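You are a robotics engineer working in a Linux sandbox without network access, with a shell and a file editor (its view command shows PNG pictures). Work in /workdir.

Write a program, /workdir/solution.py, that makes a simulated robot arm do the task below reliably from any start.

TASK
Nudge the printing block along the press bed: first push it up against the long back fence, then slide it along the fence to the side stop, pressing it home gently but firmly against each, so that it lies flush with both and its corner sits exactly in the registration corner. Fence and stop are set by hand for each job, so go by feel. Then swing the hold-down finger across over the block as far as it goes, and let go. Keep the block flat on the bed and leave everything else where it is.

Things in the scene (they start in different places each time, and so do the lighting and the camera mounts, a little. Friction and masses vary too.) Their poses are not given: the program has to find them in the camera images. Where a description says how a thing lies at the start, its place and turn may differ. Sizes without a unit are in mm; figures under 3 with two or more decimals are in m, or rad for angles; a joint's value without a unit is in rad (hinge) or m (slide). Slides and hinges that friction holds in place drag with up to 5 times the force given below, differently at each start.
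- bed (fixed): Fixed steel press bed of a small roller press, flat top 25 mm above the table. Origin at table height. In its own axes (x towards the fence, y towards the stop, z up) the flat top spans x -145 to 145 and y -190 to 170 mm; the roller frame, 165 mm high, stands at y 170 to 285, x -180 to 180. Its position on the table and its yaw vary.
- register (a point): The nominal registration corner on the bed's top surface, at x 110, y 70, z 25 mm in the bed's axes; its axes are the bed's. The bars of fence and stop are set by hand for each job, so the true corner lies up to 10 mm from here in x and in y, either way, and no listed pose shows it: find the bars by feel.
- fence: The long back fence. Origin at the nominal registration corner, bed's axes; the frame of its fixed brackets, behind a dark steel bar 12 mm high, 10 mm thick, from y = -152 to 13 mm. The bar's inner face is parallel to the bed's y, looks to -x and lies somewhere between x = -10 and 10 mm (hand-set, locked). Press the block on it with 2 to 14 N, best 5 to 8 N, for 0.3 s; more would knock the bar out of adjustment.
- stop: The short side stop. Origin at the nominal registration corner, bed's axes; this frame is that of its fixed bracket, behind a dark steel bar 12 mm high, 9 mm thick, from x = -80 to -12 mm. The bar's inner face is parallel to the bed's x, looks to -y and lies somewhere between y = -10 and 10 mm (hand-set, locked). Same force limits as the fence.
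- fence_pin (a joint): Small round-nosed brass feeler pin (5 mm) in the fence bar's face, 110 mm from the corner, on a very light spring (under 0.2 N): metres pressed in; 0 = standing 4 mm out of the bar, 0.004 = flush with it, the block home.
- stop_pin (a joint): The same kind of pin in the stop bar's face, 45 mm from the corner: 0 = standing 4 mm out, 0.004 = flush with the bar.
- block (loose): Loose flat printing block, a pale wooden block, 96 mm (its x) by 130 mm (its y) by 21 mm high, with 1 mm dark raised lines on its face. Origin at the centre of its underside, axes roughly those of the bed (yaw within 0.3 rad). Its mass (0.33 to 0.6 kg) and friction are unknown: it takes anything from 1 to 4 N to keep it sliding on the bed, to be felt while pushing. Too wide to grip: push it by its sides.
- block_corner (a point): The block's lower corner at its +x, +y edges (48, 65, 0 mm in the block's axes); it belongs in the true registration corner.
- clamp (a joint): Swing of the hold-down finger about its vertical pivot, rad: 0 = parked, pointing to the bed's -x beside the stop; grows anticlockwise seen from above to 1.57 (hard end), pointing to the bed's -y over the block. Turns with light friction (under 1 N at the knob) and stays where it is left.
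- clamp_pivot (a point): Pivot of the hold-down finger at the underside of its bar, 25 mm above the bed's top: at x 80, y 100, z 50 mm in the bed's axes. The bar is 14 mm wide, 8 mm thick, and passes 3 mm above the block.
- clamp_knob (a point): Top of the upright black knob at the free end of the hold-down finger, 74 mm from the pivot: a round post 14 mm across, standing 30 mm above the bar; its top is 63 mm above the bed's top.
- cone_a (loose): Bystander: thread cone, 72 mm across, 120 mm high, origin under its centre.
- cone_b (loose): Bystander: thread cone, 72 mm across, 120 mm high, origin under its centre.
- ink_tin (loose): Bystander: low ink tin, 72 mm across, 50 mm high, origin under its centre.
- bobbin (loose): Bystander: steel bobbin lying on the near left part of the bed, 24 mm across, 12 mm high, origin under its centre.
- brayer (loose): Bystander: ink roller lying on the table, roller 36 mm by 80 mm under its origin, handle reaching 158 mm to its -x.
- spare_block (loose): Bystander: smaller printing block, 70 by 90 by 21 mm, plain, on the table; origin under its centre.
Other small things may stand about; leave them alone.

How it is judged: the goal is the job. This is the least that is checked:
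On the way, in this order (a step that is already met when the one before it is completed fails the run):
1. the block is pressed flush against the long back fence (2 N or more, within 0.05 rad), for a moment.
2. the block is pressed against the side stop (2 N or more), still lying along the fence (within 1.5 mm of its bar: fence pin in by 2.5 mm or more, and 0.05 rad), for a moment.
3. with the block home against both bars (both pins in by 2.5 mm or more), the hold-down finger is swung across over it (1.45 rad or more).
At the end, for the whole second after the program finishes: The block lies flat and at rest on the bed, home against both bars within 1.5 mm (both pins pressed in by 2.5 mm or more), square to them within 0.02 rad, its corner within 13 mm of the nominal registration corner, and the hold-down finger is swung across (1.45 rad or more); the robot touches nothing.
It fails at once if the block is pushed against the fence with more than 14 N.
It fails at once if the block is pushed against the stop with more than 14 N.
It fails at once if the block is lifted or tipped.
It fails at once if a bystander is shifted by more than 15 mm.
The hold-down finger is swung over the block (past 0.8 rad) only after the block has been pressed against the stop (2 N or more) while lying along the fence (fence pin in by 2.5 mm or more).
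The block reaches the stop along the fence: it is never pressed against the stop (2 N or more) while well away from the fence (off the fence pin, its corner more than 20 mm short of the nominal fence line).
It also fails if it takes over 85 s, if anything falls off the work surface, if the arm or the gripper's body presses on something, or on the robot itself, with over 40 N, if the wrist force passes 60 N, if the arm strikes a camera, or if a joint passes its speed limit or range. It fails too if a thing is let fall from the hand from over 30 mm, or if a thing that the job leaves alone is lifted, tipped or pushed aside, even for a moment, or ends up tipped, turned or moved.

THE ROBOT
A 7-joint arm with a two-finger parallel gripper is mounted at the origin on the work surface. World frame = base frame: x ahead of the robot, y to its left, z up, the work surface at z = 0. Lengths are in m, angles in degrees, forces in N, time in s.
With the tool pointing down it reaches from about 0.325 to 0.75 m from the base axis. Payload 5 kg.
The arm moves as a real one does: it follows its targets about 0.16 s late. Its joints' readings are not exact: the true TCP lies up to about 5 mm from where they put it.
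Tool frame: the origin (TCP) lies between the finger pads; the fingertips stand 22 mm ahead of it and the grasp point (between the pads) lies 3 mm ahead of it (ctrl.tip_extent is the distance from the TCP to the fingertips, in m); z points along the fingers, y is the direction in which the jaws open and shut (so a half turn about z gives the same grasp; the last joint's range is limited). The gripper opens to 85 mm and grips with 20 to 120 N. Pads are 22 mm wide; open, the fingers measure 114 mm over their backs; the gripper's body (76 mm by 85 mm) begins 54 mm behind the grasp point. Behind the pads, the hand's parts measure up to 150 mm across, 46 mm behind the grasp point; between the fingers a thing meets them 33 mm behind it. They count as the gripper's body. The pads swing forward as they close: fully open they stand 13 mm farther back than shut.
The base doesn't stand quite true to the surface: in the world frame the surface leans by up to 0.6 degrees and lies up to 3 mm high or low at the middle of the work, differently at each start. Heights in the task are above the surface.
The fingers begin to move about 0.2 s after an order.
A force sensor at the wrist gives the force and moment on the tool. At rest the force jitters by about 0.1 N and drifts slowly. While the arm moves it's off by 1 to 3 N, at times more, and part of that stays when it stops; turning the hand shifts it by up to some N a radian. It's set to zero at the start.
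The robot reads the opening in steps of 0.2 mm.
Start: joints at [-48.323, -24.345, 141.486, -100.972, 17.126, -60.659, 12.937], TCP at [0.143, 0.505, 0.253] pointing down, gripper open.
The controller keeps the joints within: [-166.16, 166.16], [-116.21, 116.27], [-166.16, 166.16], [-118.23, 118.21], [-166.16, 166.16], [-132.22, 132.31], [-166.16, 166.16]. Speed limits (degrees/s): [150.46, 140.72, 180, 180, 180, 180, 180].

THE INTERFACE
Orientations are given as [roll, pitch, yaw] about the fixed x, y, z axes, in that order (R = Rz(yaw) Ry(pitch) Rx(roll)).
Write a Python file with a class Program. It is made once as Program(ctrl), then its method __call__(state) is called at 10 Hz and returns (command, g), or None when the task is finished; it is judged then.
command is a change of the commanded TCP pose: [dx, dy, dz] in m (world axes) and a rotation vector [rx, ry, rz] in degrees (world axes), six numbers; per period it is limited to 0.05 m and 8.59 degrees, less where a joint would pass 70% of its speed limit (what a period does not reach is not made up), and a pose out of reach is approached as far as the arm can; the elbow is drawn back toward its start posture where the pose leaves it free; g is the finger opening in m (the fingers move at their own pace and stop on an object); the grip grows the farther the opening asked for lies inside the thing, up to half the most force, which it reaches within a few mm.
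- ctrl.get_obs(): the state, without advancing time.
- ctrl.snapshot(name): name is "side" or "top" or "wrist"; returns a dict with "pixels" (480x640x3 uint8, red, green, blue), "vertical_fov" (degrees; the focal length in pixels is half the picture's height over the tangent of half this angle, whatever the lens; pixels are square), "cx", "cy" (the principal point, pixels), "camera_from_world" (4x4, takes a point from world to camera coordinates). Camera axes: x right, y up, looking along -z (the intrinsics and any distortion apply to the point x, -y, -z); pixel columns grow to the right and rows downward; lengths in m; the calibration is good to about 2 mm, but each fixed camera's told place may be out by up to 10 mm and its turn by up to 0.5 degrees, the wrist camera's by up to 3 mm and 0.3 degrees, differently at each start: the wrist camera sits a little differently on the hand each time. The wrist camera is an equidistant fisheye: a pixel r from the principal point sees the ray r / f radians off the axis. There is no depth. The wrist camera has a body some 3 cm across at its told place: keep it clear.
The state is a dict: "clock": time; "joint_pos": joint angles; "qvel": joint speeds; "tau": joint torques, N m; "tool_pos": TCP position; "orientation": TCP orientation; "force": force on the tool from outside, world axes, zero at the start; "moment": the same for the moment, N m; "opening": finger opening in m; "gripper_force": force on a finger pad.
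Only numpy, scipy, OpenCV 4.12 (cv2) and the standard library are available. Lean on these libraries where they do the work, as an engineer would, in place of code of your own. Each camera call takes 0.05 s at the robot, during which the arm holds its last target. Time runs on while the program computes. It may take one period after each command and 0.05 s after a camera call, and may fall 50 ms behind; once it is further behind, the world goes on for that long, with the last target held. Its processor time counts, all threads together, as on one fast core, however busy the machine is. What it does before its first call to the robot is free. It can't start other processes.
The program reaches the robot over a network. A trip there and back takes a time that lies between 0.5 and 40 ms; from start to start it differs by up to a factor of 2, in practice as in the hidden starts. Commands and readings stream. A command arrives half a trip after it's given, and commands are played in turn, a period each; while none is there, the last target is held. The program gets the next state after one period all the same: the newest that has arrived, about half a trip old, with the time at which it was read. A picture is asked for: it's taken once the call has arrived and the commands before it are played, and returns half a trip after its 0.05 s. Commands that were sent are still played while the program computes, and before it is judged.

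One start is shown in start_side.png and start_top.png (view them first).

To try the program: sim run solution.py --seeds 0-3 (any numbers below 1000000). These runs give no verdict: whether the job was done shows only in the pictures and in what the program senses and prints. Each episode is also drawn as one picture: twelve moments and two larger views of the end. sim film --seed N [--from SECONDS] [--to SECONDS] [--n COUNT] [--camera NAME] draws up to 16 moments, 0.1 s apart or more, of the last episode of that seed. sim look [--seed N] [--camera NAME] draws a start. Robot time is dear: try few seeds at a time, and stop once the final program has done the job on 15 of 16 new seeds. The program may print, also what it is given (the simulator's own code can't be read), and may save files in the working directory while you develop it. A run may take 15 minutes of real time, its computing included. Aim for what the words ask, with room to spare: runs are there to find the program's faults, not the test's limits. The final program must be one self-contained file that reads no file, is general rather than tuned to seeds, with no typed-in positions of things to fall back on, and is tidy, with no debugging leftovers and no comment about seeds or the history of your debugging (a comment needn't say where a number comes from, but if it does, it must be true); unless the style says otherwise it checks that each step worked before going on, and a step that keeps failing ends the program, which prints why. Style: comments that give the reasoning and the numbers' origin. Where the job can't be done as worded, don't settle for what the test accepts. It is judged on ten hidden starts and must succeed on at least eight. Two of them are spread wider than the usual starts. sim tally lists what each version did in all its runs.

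View /workdir/start_side.png

View /workdir/start_top.png

```bash
cd /workdir; ls -la; sim --help; sim run --help; sim look --help; sim film --help; nproc; python3 -c "import cv2,scipy;print(cv2.__version__,scipy.__version__)"
```

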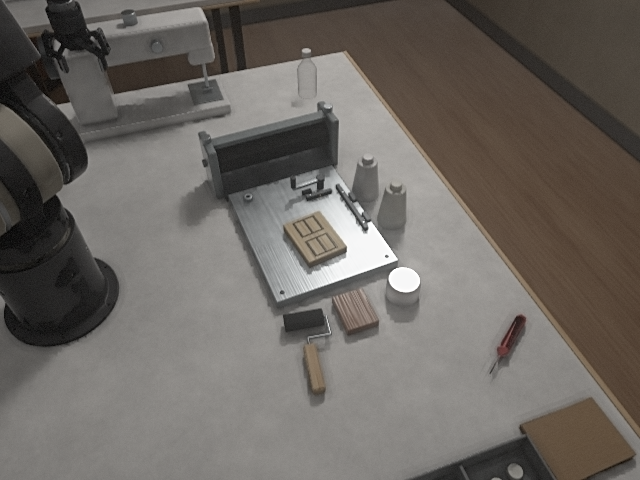

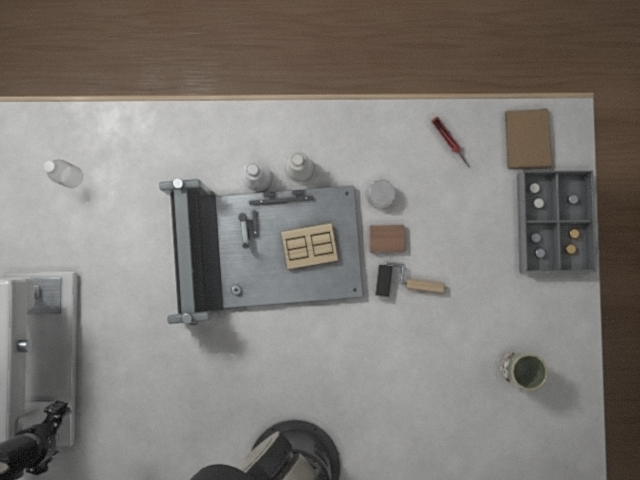

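```text
total 768
drwxr-xr-x  3 agent agent   4096 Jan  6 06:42 .
drwxr-xr-x 23 root  root    4096 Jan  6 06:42 ..
drwxr-xr-x  2 agent agent   4096 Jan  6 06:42 pics
-rw-r--r--  1 agent agent 394615 Jan  1  1970 start_side.png
-rw-r--r--  1 agent agent 375181 Jan  1  1970 start_top.png
usage: sim [-h] {run,look,film,tally} ...

positional arguments:
  {run,look,film,tally}

options:
  -h, --help            show this help message and exit
usage: sim run [-h] [--seeds SEEDS] [--film] program

positional arguments:
  program

options:
  -h, --help     show this help message and exit
  --seeds SEEDS
  --film
usage: sim look [-h] [--seed SEED] [--camera CAMERA]

options:
  -h, --help       show this help message and exit
  --seed SEED
  --camera CAMERA
usage: sim film [-h] [--seed SEED] [--from START] [--to STOP] [--n N]
                [--camera CAMERA]

options:
  -h, --help       show this help message and exit
  --seed SEED
  --from START
  --to STOP
  --n N
  --camera CAMERA
4
4.12.0 1.16.1
```

```bash
cd /workdir; for s in 1 2 3 4 5 6; do sim look --seed $s --camera top; done; sim look --seed 1 --camera wrist; sim look --seed 1; ls pics; sim tally
```

```text
picture: /workdir/pics/look_1.png
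picture: /workdir/pics/look_2.png
picture: /workdir/pics/look_3.png
picture: /workdir/pics/look_4.png
picture: /workdir/pics/look_5.png
picture: /workdir/pics/look_6.png
picture: /workdir/pics/look_7.png
picture: /workdir/pics/look_8.png
look_1.png
look_2.png
look_3.png
look_4.png
look_5.png
look_6.png
look_7.png
look_8.png
no runs yet
```

```bash
cd /workdir; python3 -c "
import cv2,numpy as np
ims=[cv2.imread(f'pics/look_{i}.png') for i in range(1,9)]
print([i.shape for i in ims])
cv2.imwrite('m.png',np.vstack([np.hstack(ims[0:3]),np.hstack(ims[3:6])]))
"
```

View /workdir/m.png

View /workdir/pics/look_7.png

```text
[(480, 640, 3), (480, 640, 3), (480, 640, 3), (480, 640, 3), (480, 640, 3), (480, 640, 3), (480, 640, 3), (480, 640, 3)]
```

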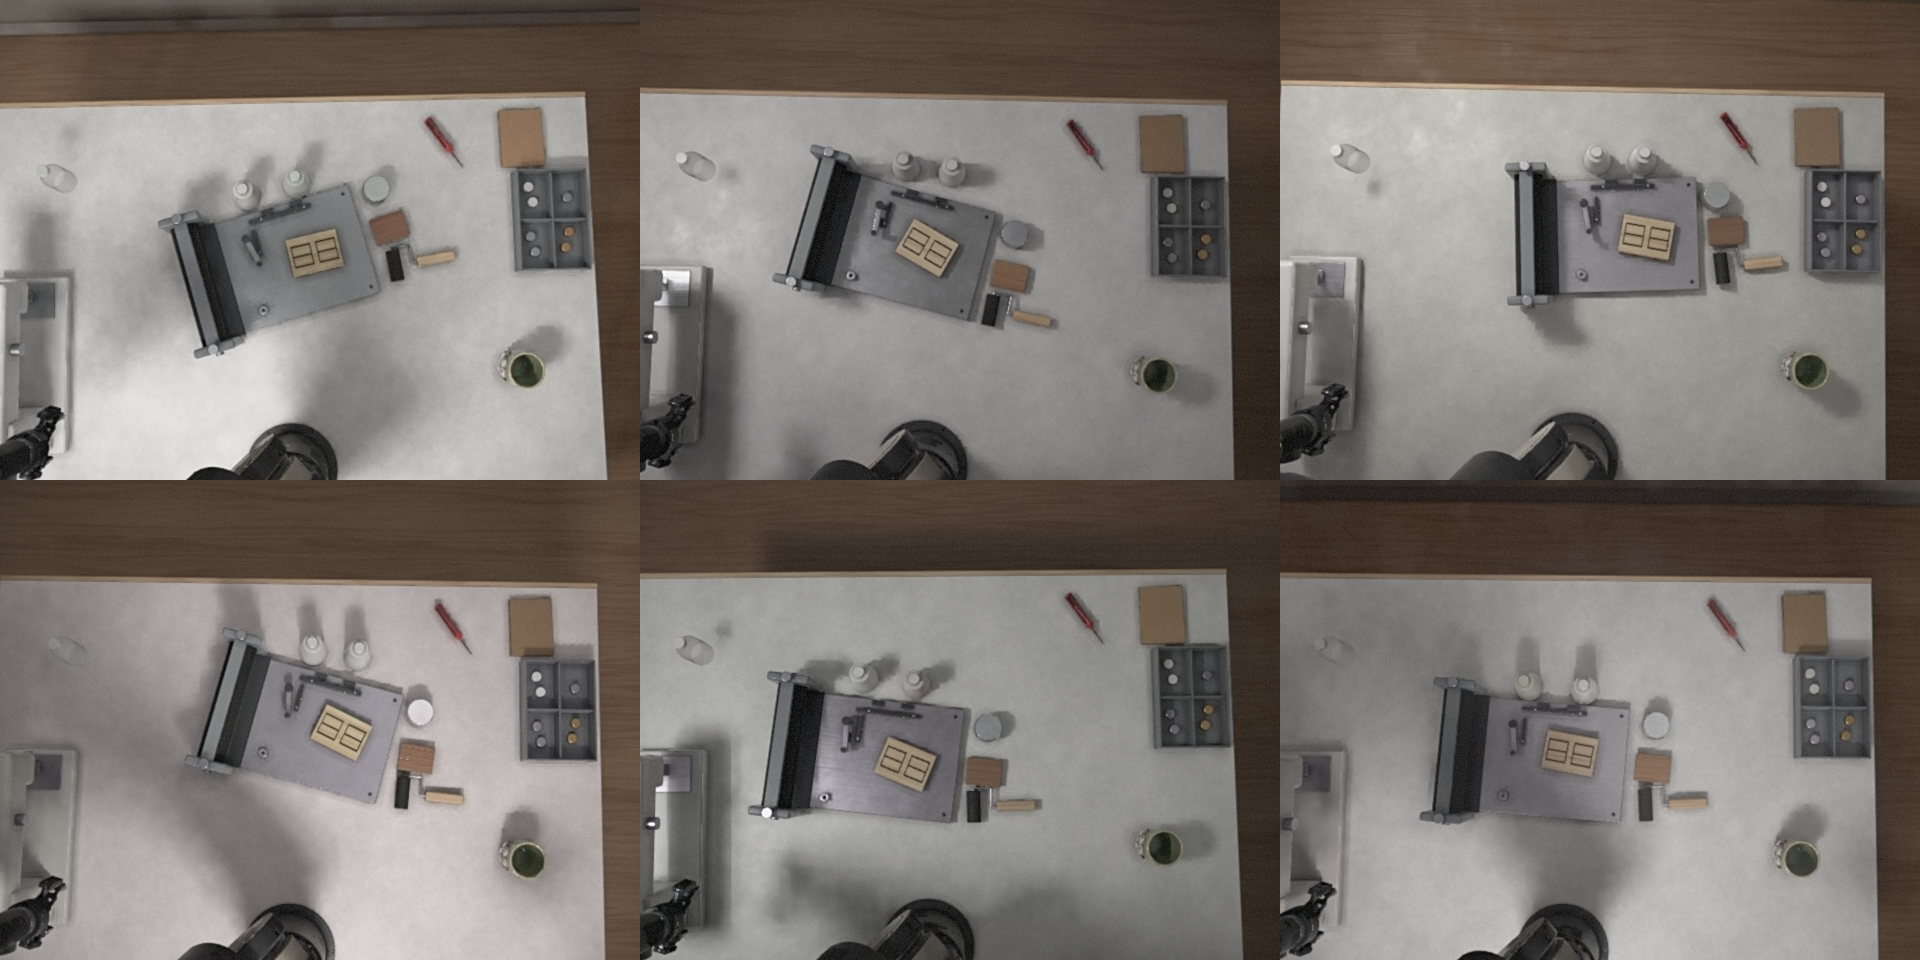

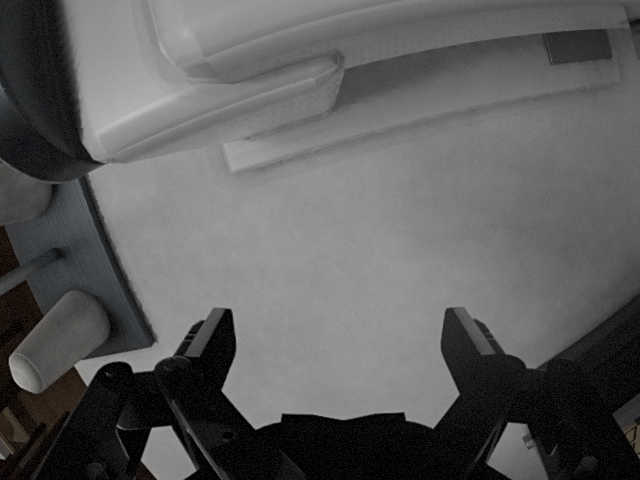

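```bash
cd /workdir; mkdir -p d; cat > probe.py <<'E'
import numpy as np, cv2, pickle, time
from scipy.spatial.transform import Rotation as R
class Program:
    def __init__(s,ctrl):
        s.c=ctrl; s.log=[]; s.snaps=[]; s.g=0.085; s.gen=s.run()
        print([a for a in dir(ctrl) if not a.startswith('_')], ctrl.tip_extent)
    def __call__(s,st):
        s.st=st; s.log.append(st)
        try: return next(s.gen), s.g
        except StopIteration:
            pickle.dump((s.log,s.snaps),open(f'/workdir/d/p_{int(time.time()*10)}.pkl','wb')); return None
    def snap(s,n):
        d=s.c.snapshot(n); s.snaps.append((n,d,s.st)); return d
    def go(s,p,r,v=0.2,w=50):
        dp=np.array(p)-s.p; dr=(r*s.r.inv()).as_rotvec(degrees=True)
        n=int(max(np.linalg.norm(dp)/v,np.linalg.norm(dr)/w)*15)+2
        u=np.diff((1-np.cos(np.linspace(0,np.pi,n+1)))/2)
        for a in u: yield np.r_[dp*a,dr*a]
        s.p=np.array(p,float); s.r=r
    def wait(s,n):
        for i in range(n): yield np.zeros(6)
    def run(s):
        print(s.st); s.p=np.array(s.st['tool_pos']); s.r=R.from_euler('xyz',s.st['orientation'],degrees=True)
        d=s.snap('top'); s.snap('side'); w=s.snap('wrist')
        for k in (d,w): print({a:b for a,b in k.items() if a!='pixels'})
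        T=np.linalg.inv(w['camera_from_world']); print('cam in tool',s.r.inv().apply(T[:3,3]-s.p), s.r.inv().as_matrix()@T[:3,:3])
        s.g=0
        y0=s.st['orientation'][2]
        D=lambda y:R.from_euler('xyz',[180,0,y],degrees=True)
        yield from s.go([0.42,0.25,0.27],D(y0-35))
        yield from s.go([0.50,0.0,0.22],D(y0-70))
        yield from s.wait(6); s.snap('wrist'); s.snap('side'); s.snap('top'); print(s.st)
        yield from s.go([0.50,0.0,0.13],D(y0-70))
        yield from s.wait(6); s.snap('wrist');print(s.st)
        yield from s.go([0.45,0.0,0.13],D(y0-70),v=0.02)
        yield from s.wait(6); s.snap('wrist');print(s.st)
        yield from s.go([0.45,-0.05,0.13],D(y0-70),v=0.02)
        yield from s.wait(6); s.snap('wrist');print(s.st)
E
sim run probe.py --seeds 1; ls d
```

```text
seed 1: ran (17.96 s)
  peaks (forces smoothed over 0.04 s; joint_speed as a share of its limit): {'wrist_N': 0.62, 'joint_speed': 0.2}
  printed:
    ['PlanningError', 'get_obs', 'snapshot', 'tip_extent'] 0.022
    {'clock': 0.0, 'joint_pos': array([ -48.32230848,  -24.3688282 ,  141.49507424, -100.99639145,
             17.12888849,  -60.65796289,   12.9368134 ]), 'qvel': array([-0.03013386, -0.00285303,  0.05285381,  0.0137635 ,  0.03762444,
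            0.05212343,  0.01037395]), 'tau': array([-7.65723792e-01,  5.51737831e+01, -1.15266019e+01,  2.32713565e+01,
           -1.87514952e+00, -3.21471774e-02,  4.92213627e-03]), 'tool_pos': array([0.14297112, 0.50488381, 0.25303573]), 'orientation': array([1.79974648e+02, 4.08223827e-02, 7.41971053e+01]), 'force': array([0., 0., 0.]), 'moment': array([ 0.00445557, -0.01019413,  0.00301604]), 'gripper_force': 0.0, 'opening': 0.085293}
    {'vertical_fov': 40.70742221486066, 'cx': 321.7730503697365, 'cy': 247.17998387944525, 'camera_from_world': array([[-0.02004267, -0.99978346, -0.00559618, -0.06073994],
           [ 0.99673512, -0.02041881,  0.07811641, -0.55468673],
           [-0.07821376, -0.00401225,  0.99692854, -1.63982921],
           [ 0.        ,  0.        ,  0.        ,  1.        ]])}
    {'vertical_fov': 65.70646984690485, 'cx': 331.8236490378968, 'cy': 240.77107145850462, 'camera_from_world': array([[ 0.96243673, -0.27149902,  0.00195739,  0.00399821],
           [ 0.25977834,  0.91874425, -0.29736209, -0.46218326],
           [ 0.07893517,  0.28670069,  0.95476277, -0.53460686],
           [ 0.        ,  0.        ,  0.        ,  1.        ]])}
    cam in tool [ 0.07542206 -0.00526546 -0.1199995 ] [[ 8.60394376e-04  9.54976373e-01  2.96680614e-01]
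     [ 9.99998481e-01 -3.72026412e-04 -1.70256030e-03]
     [-1.51553184e-03  2.96681628e-01 -9.54975243e-01]]
    {'clock': 5.95, 'joint_pos': array([-116.55308913,  -27.13396385,  134.02113472, -108.343095  ,
             23.84068967,  -54.44746814,    2.19502371]), 'qvel': array([-4.66103243e-01,  1.72090097e-01,  3.51177810e-01,  4.63887420e-04,
           -5.91777560e-01,  1.95273267e-02,  3.60797823e-01]), 'tau': array([-6.17588608, 58.96781109, -8.89867499, 24.33442004, -3.10919011,
            1.58842544,  0.16617141]), 'tool_pos': array([0.49991437, 0.00076797, 0.22022188]), 'orientation': array([-1.79932839e+02, -3.59001776e-02,  4.20653813e+00]), 'force': array([-1.44165933,  0.31961314, -0.15057659]), 'moment': array([ 0.00104838, -0.00272154, -0.00981719]), 'gripper_force': 0.0, 'opening': 0.0}
    {'clock': 7.5083, 'joint_pos': array([-124.40454603,  -36.11589783,  144.72281056, -111.63684726,
             30.86061818,  -41.71630726,   -2.37360748]), 'qvel': array([ 0.01146533, -0.95672243,  0.08727057,  0.03676364,  0.00617869,
            0.04287876, -0.01855113]), 'tau': array([ 5.09932029e-02,  6.27770961e+01, -1.13014224e+01,  1.20352434e+01,
            6.83488299e-01,  1.59094806e+00, -1.67821359e-01]), 'tool_pos': array([0.50033825, 0.00084813, 0.1308933 ]), 'orientation': array([-1.79892680e+02, -1.16700850e-01,  4.22362636e+00]), 'force': array([-1.31120204, -0.2277207 ,  0.45393837]), 'moment': array([-0.00097986, -0.01354022,  0.00589959]), 'gripper_force': 0.0, 'opening': 0.0}
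    {'clock': 12.0583, 'joint_pos': array([-113.29900624,  -46.44947322,  123.19905918, -117.97108772,
             55.33912822,  -47.55365916,  -28.25201626]), 'qvel': array([ 0.01427005, -0.17637377,  0.0070525 ,  0.00814733, -0.02939706,
            0.01956306,  0.01099808]), 'tau': array([  6.87399955,  64.27671503, -23.51662371, -56.19649206,
             0.57371771,  -1.57497763,  -0.16621657]), 'tool_pos': array([0.45135791, 0.00104439, 0.13058495]), 'orientation': array([-1.79919233e+02, -1.53745744e-01,  4.28612577e+00]), 'force': array([-0.53682117, -0.09638672,  0.08478926]), 'moment': array([-0.00984759, -0.0001508 ,  0.00027872]), 'gripper_force': 0.0, 'opening': 0.0}
    {'clock': 16.6083, 'joint_pos': array([-120.0423325 ,  -45.55949938,  124.43589212, -117.9711521 ,
             53.86746812,  -46.83619579,  -32.96579723]), 'qvel': array([ 0.02137393,  0.02557862, -0.03689456, -0.0066265 ,  0.01542765,
           -0.02455928, -0.01726312]), 'tau': array([ -8.58031342,  75.78469289, -15.38149477, -49.68927612,
            -3.02050558,   1.58709457,  -0.16279348]), 'tool_pos': array([ 0.44855604, -0.05026329,  0.12997432]), 'orientation': array([-1.79997080e+02,  8.15385698e-02,  4.11490216e+00]), 'force': array([-1.31158792,  0.09187683,  0.01144258]), 'moment': array([-0.01096005, -0.00319848, -0.00885983]), 'gripper_force': 0.0, 'opening': 0.0}
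seed 1 drawn, picture: /workdir/pics/film_1_1.png
1 run
p_17992178533.pkl
```

```bash
cd /workdir; python3 -c "
import cv2,numpy as np,pickle,glob
log,sn=pickle.load(open(glob.glob('d/p_*')[0],'rb'))
ims=[d['pixels'][...,::-1] for n,d,s in sn[3:]]
cv2.imwrite('m.png',np.vstack([np.hstack(ims[0:3]),np.hstack(ims[3:6])]))
np.set_printoptions(precision=2,suppress=True,linewidth=200)
for s in log[40:]: print(round(s['clock'],2),s['tool_pos']*1000,s['force'],s['moment'],s['joint_pos'].round(0))
print(np.linalg.inv(sn[1][1]['camera_from_world']))
"
```

View /workdir/m.png

```text
4.15 [446.47 168.47 254.05] [ 0.07 -0.46  0.87] [0. 0. 0.] [ -88.  -18.  129. -112.   17.  -58.    6.]
4.25 [452.07 151.28 250.74] [-0.55 -1.5  -0.65] [ 0.   -0.01 -0.01] [ -90.  -19.  129. -112.   17.  -57.    5.]
4.35 [457.86 133.38 247.38] [ 0.63 -0.48  1.22] [ 0. -0. -0.] [ -93.  -19.  129. -112.   18.  -57.    5.]
4.45 [463.36 115.51 243.77] [-0.98  0.13  1.25] [ 0.01 -0.01 -0.  ] [ -95.  -20.  129. -112.   19.  -56.    5.]
4.55 [468.29  97.29 239.9 ] [1.85 0.21 1.48] [-0.01 -0.    0.01] [ -98.  -21.  130. -112.   19.  -56.    4.]
4.65 [473.7   80.06 236.52] [ 1.21 -1.27  0.55] [-0.01 -0.    0.  ] [-101.  -22.  130. -112.   20.  -55.    4.]
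4.75 [478.8   63.69 233.27] [0.19 0.23 0.98] [-0.01 -0.02 -0.  ] [-104.  -23.  131. -111.   21.  -55.    3.]
4.85 [483.43  48.48 230.23] [0.28 0.24 0.5 ] [-0.01 -0.02 -0.01] [-107.  -24.  132. -111.   22.  -55.    3.]
4.95 [487.58  34.83 227.49] [-1.86 -1.28 -0.46] [-0.03  0.   -0.01] [-110.  -25.  132. -110.   22.  -55.    3.]
5.05 [491.14  22.93 225.08] [-2.23 -0.27 -0.19] [-0.03 -0.01  0.01] [-112.  -25.  133. -110.   23.  -55.    3.]
5.15 [494.09  13.16 223.08] [-0.57 -0.62  0.6 ] [-0.01 -0.02 -0.01] [-114.  -26.  133. -109.   23.  -55.    2.]
5.25 [496.58   6.33 221.67] [-0.92  0.69 -1.43] [-0.02 -0.01 -0.  ] [-115.  -27.  133. -109.   24.  -55.    2.]
5.35 [498.35   2.47 220.79] [-0.96 -0.87  0.11] [-0.03 -0.   -0.01] [-116.  -27.  134. -109.   24.  -54.    2.]
5.45 [499.3    0.92 220.41] [-0.79 -0.27 -0.02] [-0.01 -0.01  0.01] [-116.  -27.  134. -108.   24.  -54.    2.]
5.55 [499.73   0.9  220.39] [-0.64  0.02  0.3 ] [-0.01 -0.01 -0.  ] [-116.  -27.  134. -108.   24.  -54.    2.]
5.65 [499.86   1.33 220.33] [-1.01  0.17 -0.25] [-0.   -0.   -0.01] [-116.  -27.  134. -108.   24.  -54.    2.]
5.75 [499.88   1.4  220.27] [-0.96  0.5   0.05] [ 0.01  0.   -0.  ] [-116.  -27.  134. -108.   24.  -54.    2.]
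5.85 [499.85   1.2  220.2 ] [-1.08  0.1   0.1 ] [-0.    0.   -0.01] [-116.  -27.  134. -108.   24.  -54.    2.]
5.95 [499.91   0.77 220.22] [-1.44  0.32 -0.15] [ 0.   -0.   -0.01] [-117.  -27.  134. -108.   24.  -54.    2.]
6.21 [500.31   0.49 220.17] [-1.44  0.37  0.49] [ 0.    0.03 -0.01] [-117.  -27.  134. -108.   24.  -54.    2.]
6.31 [501.41   1.11 218.43] [-0.76  0.13  0.23] [-0. -0. -0.] [-117.  -27.  134. -108.   24.  -54.    2.]
6.41 [501.29   1.94 211.42] [-0.42  1.1   1.63] [0.   0.   0.01] [-117.  -28.  135. -109.   25.  -53.    2.]
6.51 [500.98   1.88 199.05] [-0.36 -0.43  0.29] [-0.01  0.   -0.01] [-119.  -29.  137. -109.   25.  -51.    1.]
6.61 [500.67   1.05 183.15] [-1.41  0.36 -1.06] [-0.    0.    0.01] [-120.  -31.  139. -110.   27.  -49.    0.]
6.71 [500.2    0.13 166.03] [-2.81 -2.56  2.17] [-0.   -0.    0.01] [-121.  -33.  141. -111.   28.  -47.   -0.]
6.81 [499.61  -0.83 150.24] [-1.13  0.95 -2.09] [ 0.01  0.01 -0.01] [-123.  -34.  142. -111.   29.  -45.   -1.]
6.91 [498.96  -1.76 138.16] [-1.78 -0.   -1.35] [ 0.01  0.   -0.  ] [-124.  -36.  144. -111.   30.  -43.   -2.]
7.01 [498.89  -2.05 131.95] [-1.1  -0.21 -0.53] [-0.01 -0.02 -0.01] [-124.  -36.  144. -112.   31.  -42.   -2.]
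7.11 [499.71  -0.96 130.8 ] [-1.12  1.04  0.24] [ 0.    0.01 -0.01] [-124.  -36.  145. -112.   31.  -42.   -2.]
7.21 [500.46   0.24 131.36] [-1.21 -0.14 -0.28] [-0.   -0.   -0.01] [-124.  -36.  145. -112.   31.  -42.   -2.]
7.31 [500.71   0.94 131.65] [-1.09  0.02  0.39] [-0. -0. -0.] [-124.  -36.  145. -112.   31.  -42.   -2.]
7.41 [500.57   1.01 131.37] [-1.08 -0.36  0.4 ] [-0.01 -0.01 -0.01] [-124.  -36.  145. -112.   31.  -42.   -2.]
7.51 [500.34   0.85 130.89] [-1.31 -0.23  0.45] [-0.   -0.01  0.01] [-124.  -36.  145. -112.   31.  -42.   -2.]
7.66 [500.07   0.5  130.34] [-1.32 -0.12  0.34] [0.01 0.01 0.  ] [-124.  -36.  145. -112.   31.  -42.   -2.]
7.76 [499.94   0.43 130.22] [-0.68 -0.28  0.35] [-0.01 -0.01 -0.02] [-124.  -36.  145. -112.   31.  -42.   -2.]
7.86 [499.65   0.23 130.09] [-0.73  0.1   0.1 ] [-0.01  0.    0.  ] [-124.  -36.  145. -112.   31.  -42.   -2.]
7.96 [499.24  -0.11 129.94] [-0.44  0.    0.2 ] [-0.01 -0.01 -0.01] [-124.  -36.  145. -112.   31.  -42.   -2.]
8.06 [498.68  -0.14 129.9 ] [-1.04  0.52  0.46] [-0. -0. -0.] [-124.  -36.  145. -112.   31.  -42.   -2.]
8.16 [498.05   0.17 129.95] [-0.14  0.31  0.16] [-0.01 -0.01  0.  ] [-124.  -36.  145. -112.   31.  -42.   -2.]
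8.26 [497.41   0.37 130.14] [-0.87  0.08  0.15] [-0.   -0.02  0.  ] [-124.  -36.  145. -112.   31.  -41.   -2.]
8.36 [496.54   0.35 130.25] [-0.83 -0.19  0.05] [-0.01 -0.01  0.  ] [-124.  -36.  145. -112.   31.  -41.   -2.]
8.46 [495.46   0.32 130.23] [-0.82  0.18 -0.06] [-0.01  0.    0.  ] [-124.  -36.  145. -113.   31.  -41.   -2.]
8.56 [494.25   0.29 130.22] [-1.    0.19 -0.05] [-0.02 -0.01  0.  ] [-124.  -36.  144. -113.   31.  -41.   -2.]
8.66 [492.93   0.25 130.22] [-1.23  0.23 -0.21] [-0.   -0.01  0.  ] [-124.  -36.  144. -113.   31.  -41.   -2.]
8.76 [491.48   0.24 130.24] [-0.39  0.23  0.09] [-0.01 -0.    0.01] [-123.  -35.  144. -113.   31.  -41.   -2.]
8.86 [489.94   0.28 130.27] [-0.96 -0.27  0.44] [-0.   -0.   -0.01] [-123.  -35.  144. -114.   31.  -41.   -2.]
8.96 [488.29   0.27 130.26] [-1.26  0.29 -0.22] [-0.01  0.01 -0.01] [-123.  -35.  144. -114.   31.  -41.   -2.]
9.06 [486.54   0.24 130.28] [-0.18 -0.09 -0.35] [ 0.01  0.   -0.  ] [-123.  -35.  144. -114.   31.  -40.   -2.]
9.16 [484.76   0.3  130.28] [-0.68 -0.08  0.51] [-0.   -0.01 -0.01] [-122.  -35.  144. -115.   31.  -40.   -3.]
9.26 [482.85   0.26 130.27] [-0.53  0.47  0.36] [0.01 0.   0.  ] [-122.  -35.  144. -115.   31.  -40.   -3.]
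9.36 [480.95   0.28 130.28] [-0.95 -0.12  0.14] [ 0.  0. -0.] [-122.  -34.  144. -116.   32.  -40.   -3.]
9.46 [478.98   0.29 130.3 ] [-0.77  0.4  -0.49] [-0.01 -0.    0.02] [-122.  -34.  143. -116.   32.  -40.   -3.]
9.56 [477.02   0.3  130.3 ] [-0.31  0.62  0.39] [-0.01 -0.   -0.01] [-121.  -34.  143. -116.   32.  -40.   -3.]
9.66 [475.     0.32 130.32] [-0.78 -0.25  0.29] [-0.   -0.01 -0.02] [-121.  -34.  143. -117.   32.  -40.   -3.]
9.76 [473.01   0.41 130.42] [-0.74  0.15  0.6 ] [-0.01  0.01 -0.  ] [-121.  -34.  142. -117.   33.  -39.   -4.]
9.86 [471.2    0.59 130.64] [-0.79 -0.06  0.12] [-0.    0.01 -0.01] [-120.  -34.  142. -117.   34.  -39.   -5.]
9.96 [469.72   0.65 130.73] [-1.06 -0.   -0.24] [0. 0. 0.] [-119.  -35.  141. -118.   35.  -39.   -6.]
10.06 [467.44   0.47 130.59] [-0.22  0.42  0.44] [-0.    0.01 -0.  ] [-119.  -35.  139. -118.   36.  -40.   -7.]
10.16 [465.44   0.19 130.33] [-0.71 -0.16  0.65] [-0.01  0.   -0.  ] [-118.  -36.  138. -118.   38.  -40.   -9.]
10.26 [463.56   0.07 130.13] [-0.19 -0.04  0.54] [-0.02  0.    0.  ] [-117.  -37.  136. -118.   40.  -41.  -12.]
10.36 [462.04   0.13 130.1 ] [-0.32  0.03  0.27] [0.01 0.01 0.  ] [-117.  -38.  134. -118.   42.  -41.  -14.]
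10.46 [460.67   0.22 130.14] [-0.45  0.28  0.4 ] [ 0.   -0.    0.01] [-116.  -39.  133. -118.   44.  -42.  -16.]
10.56 [459.32   0.34 130.17] [-0.69 -0.03 -0.42] [-0.  0. -0.] [-115.  -40.  131. -118.   46.  -43.  -18.]
10.66 [458.07   0.37 130.22] [-0.8   0.13  0.13] [-0.01 -0.01  0.  ] [-115.  -41.  130. -118.   47.  -43.  -19.]
10.76 [456.79   0.44 130.23] [-0.95  0.28 -0.44] [-0.    0.01  0.01] [-115.  -42.  129. -118.   49.  -44.  -21.]
10.86 [455.59   0.57 130.26] [-0.58  0.58  0.36] [-0. -0.  0.] [-114.  -43.  127. -118.   50.  -45.  -23.]
10.96 [454.53   0.62 130.35] [-0.46  0.5   0.52] [-0.01  0.    0.  ] [-114.  -44.  126. -118.   51.  -45.  -24.]
11.06 [453.7    0.67 130.44] [-0.94  0.33  0.13] [-0.   -0.    0.01] [-114.  -44.  126. -118.   52.  -46.  -25.]
11.16 [452.94   0.73 130.47] [-0.43  0.16 -0.48] [-0.01  0.   -0.  ] [-114.  -45.  125. -118.   53.  -46.  -26.]
11.26 [452.34   0.75 130.46] [-0.45  0.13  0.11] [-0.01  0.    0.  ] [-114.  -46.  124. -118.   54.  -47.  -27.]
11.36 [451.91   0.78 130.47] [-0.42  0.12  0.08] [-0.01  0.   -0.02] [-113.  -46.  124. -118.   55.  -47.  -28.]
11.46 [451.6    0.81 130.46] [-0.52 -0.01  0.1 ] [-0.   -0.01  0.01] [-113.  -46.  123. -118.   55.  -47.  -28.]
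11.56 [451.44   0.88 130.49] [-0.44 -0.11  0.02] [-0.01  0.    0.01] [-113.  -46.  123. -118.   55.  -47.  -28.]
11.66 [451.38   1.03 130.54] [-0.48 -0.26  0.08] [-0.01  0.01  0.  ] [-113.  -46.  123. -118.   55.  -48.  -28.]
11.76 [451.37   1.1  130.59] [-0.38 -0.04 -0.08] [-0.01  0.01 -0.01] [-113.  -46.  123. -118.   55.  -48.  -28.]
11.86 [451.42   1.1  130.63] [-0.62 -0.1  -0.06] [-0.01  0.01 -0.01] [-113.  -46.  123. -118.   55.  -48.  -28.]
11.96 [451.38   1.07 130.63] [-0.54 -0.2   0.03] [-0.02  0.   -0.01] [-113.  -46.  123. -118.   55.  -48.  -28.]
12.06 [451.36   1.04 130.58] [-0.54 -0.1   0.08] [-0.01 -0.    0.  ] [-113.  -46.  123. -118.   55.  -48.  -28.]
12.21 [451.36   0.95 130.52] [-0.63  0.    0.04] [-0.01 -0.   -0.01] [-113.  -46.  123. -118.   55.  -48.  -28.]
12.31 [451.35   0.95 130.52] [-0.55 -0.06 -0.14] [-0.01 -0.01  0.  ] [-113.  -46.  123. -118.   55.  -48.  -28.]
12.41 [451.33   0.92 130.52] [-0.72 -0.25  0.15] [-0.01 -0.01 -0.01] [-113.  -46.  123. -118.   55.  -48.  -28.]
12.51 [451.32   0.93 130.51] [-0.68 -0.07  0.27] [ 0. -0. -0.] [-113.  -46.  123. -118.   55.  -48.  -28.]
12.61 [451.34   0.58 130.52] [-0.68  0.27  0.34] [ 0.01  0.   -0.  ] [-113.  -46.  123. -118.   55.  -48.  -28.]
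12.71 [451.33  -0.31 130.51] [-0.85 -0.13  0.95] [-0.02 -0.    0.  ] [-113.  -46.  123. -118.   55.  -48.  -28.]
12.81 [451.32  -1.37 130.51] [-0.99  0.41  0.09] [-0.01  0.01 -0.  ] [-114.  -46.  123. -118.   55.  -48.  -29.]
12.91 [451.35  -2.51 130.53] [-0.29  0.26  0.01] [-0.01  0.01  0.  ] [-114.  -46.  123. -118.   55.  -48.  -29.]
13.01 [451.31  -3.63 130.51] [-0.78 -0.52  0.46] [ 0. -0.  0.] [-114.  -46.  123. -118.   55.  -48.  -29.]
13.11 [451.32  -4.85 130.51] [-0.8   0.79  0.44] [-0.02 -0.    0.  ] [-114.  -46.  123. -118.   55.  -48.  -29.]
13.21 [451.29  -6.17 130.53] [-0.77  0.27  0.82] [-0.01 -0.    0.  ] [-114.  -46.  123. -118.   55.  -48.  -29.]
13.31 [451.16  -7.66 130.54] [-0.2   0.72  0.08] [-0.01 -0.01  0.01] [-114.  -46.  123. -118.   55.  -48.  -29.]
13.41 [451.17  -9.14 130.52] [-0.78 -0.17 -0.12] [-0.    0.01 -0.  ] [-115.  -46.  123. -118.   55.  -48.  -29.]
13.51 [451.25 -10.77 130.54] [-0.82  0.49  0.51] [-0.01 -0.01  0.01] [-115.  -46.  123. -118.   55.  -47.  -30.]
13.61 [451.28 -12.53 130.55] [-0.51 -0.19 -0.08] [-0.02  0.   -0.01] [-115.  -46.  123. -118.   55.  -47.  -30.]
13.71 [451.28 -14.38 130.54] [-0.92  0.32 -0.39] [-0.01  0.    0.01] [-115.  -46.  123. -118.   55.  -47.  -30.]
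13.81 [451.26 -16.26 130.5 ] [-0.17 -0.17 -0.5 ] [-0.02  0.01 -0.  ] [-116.  -46.  123. -118.   55.  -47.  -30.]
13.91 [451.21 -18.25 130.5 ] [-0.62  0.13 -0.29] [0. 0. 0.] [-116.  -46.  124. -118.   55.  -47.  -30.]
14.01 [451.17 -20.23 130.49] [-0.46 -0.13 -0.1 ] [-0.01 -0.    0.01] [-116.  -46.  124. -118.   55.  -47.  -30.]
14.11 [451.11 -22.28 130.48] [-0.6   0.02  0.36] [ 0.01 -0.01  0.  ] [-116.  -46.  124. -118.   55.  -47.  -31.]
14.21 [451.02 -24.32 130.46] [-0.64  0.18  0.67] [-0.01  0.    0.  ] [-117.  -46.  124. -118.   55.  -47.  -31.]
14.31 [450.92 -26.41 130.44] [-0.83  0.14  0.12] [-0.    0.01 -0.01] [-117.  -46.  124. -118.   55.  -47.  -31.]
14.41 [450.78 -28.43 130.41] [-1.11  0.6   0.04] [-0.    0.01  0.  ] [-117.  -46.  124. -118.   55.  -47.  -31.]
14.51 [450.66 -30.49 130.39] [-0.95  0.88 -0.57] [-0.01  0.    0.01] [-117.  -46.  124. -118.   55.  -47.  -31.]
14.61 [450.52 -32.45 130.37] [-0.51  0.64  0.06] [-0.    0.02  0.01] [-118.  -46.  124. -118.   54.  -47.  -31.]
14.71 [450.35 -34.4  130.32] [-0.64  0.53  0.13] [-0. -0.  0.] [-118.  -46.  124. -118.   54.  -47.  -32.]
14.81 [450.22 -36.29 130.3 ] [-0.6   0.08 -0.3 ] [-0.01 -0.01 -0.  ] [-118.  -46.  124. -118.   54.  -47.  -32.]
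14.91 [450.03 -38.09 130.26] [-0.9   0.29  0.33] [-0.01  0.01 -0.01] [-118.  -46.  124. -118.   54.  -47.  -32.]
15.01 [449.83 -39.84 130.22] [-0.75 -0.55  0.38] [-0.01 -0.    0.01] [-119.  -46.  124. -118.   54.  -47.  -32.]
15.11 [449.67 -41.45 130.19] [-0.9  -0.66  0.15] [-0.01  0.   -0.02] [-119.  -46.  124. -118.   54.  -47.  -32.]
15.21 [449.49 -42.98 130.15] [-1.08 -0.3  -0.52] [0.01 0.   0.01] [-119.  -46.  124. -118.   54.  -47.  -32.]
15.31 [449.34 -44.36 130.13] [-0.96  0.48 -0.71] [ 0. -0. -0.] [-119.  -46.  124. -118.   54.  -47.  -32.]
15.41 [449.16 -45.6  130.09] [-0.4   0.06  0.15] [-0. -0.  0.] [-119.  -46.  124. -118.   54.  -47.  -33.]
15.51 [449.04 -46.74 130.08] [-0.49  0.41  0.1 ] [-0.    0.01  0.  ] [-120.  -46.  124. -118.   54.  -47.  -33.]
15.61 [448.9  -47.76 130.06] [-0.87  0.04 -0.4 ] [-0.    0.01 -0.01] [-120.  -46.  124. -118.   54.  -47.  -33.]
15.71 [448.81 -48.53 130.03] [-1.33  0.17 -0.35] [-0.    0.01 -0.  ] [-120.  -46.  124. -118.   54.  -47.  -33.]
15.81 [448.72 -49.21 130.01] [-0.77  0.49 -0.33] [ 0.01 -0.   -0.  ] [-120.  -46.  124. -118.   54.  -47.  -33.]
15.91 [448.64 -49.75 130.  ] [-1.13  0.54 -0.33] [-0.01 -0.   -0.01] [-120.  -46.  124. -118.   54.  -47.  -33.]
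16.01 [448.57 -50.07 129.98] [-1.17 -0.07 -0.02] [-0.01  0.01 -0.  ] [-120.  -46.  124. -118.   54.  -47.  -33.]
16.11 [448.56 -50.23 129.98] [-1.39 -0.33 -0.01] [-0.01  0.   -0.  ] [-120.  -46.  124. -118.   54.  -47.  -33.]
16.21 [448.54 -50.29 129.97] [-1.27 -0.09 -0.14] [ 0.   -0.    0.01] [-120.  -46.  124. -118.   54.  -47.  -33.]
16.31 [448.59 -50.26 129.98] [-1.29  0.06  0.04] [-0.  0. -0.] [-120.  -46.  124. -118.   54.  -47.  -33.]
16.41 [448.57 -50.29 129.98] [-1.35  0.03  0.24] [-0.01  0.   -0.  ] [-120.  -46.  124. -118.   54.  -47.  -33.]
16.51 [448.57 -50.27 129.97] [-1.24 -0.06  0.01] [-0.01 -0.   -0.  ] [-120.  -46.  124. -118.   54.  -47.  -33.]
16.61 [448.56 -50.26 129.97] [-1.31  0.09  0.01] [-0.01 -0.   -0.01] [-120.  -46.  124. -118.   54.  -47.  -33.]
[[ 0.94  0.27 -0.21  0.31]
 [-0.35  0.69 -0.64 -0.81]
 [-0.03  0.67  0.74  0.92]
 [ 0.    0.    0.    1.  ]]
```

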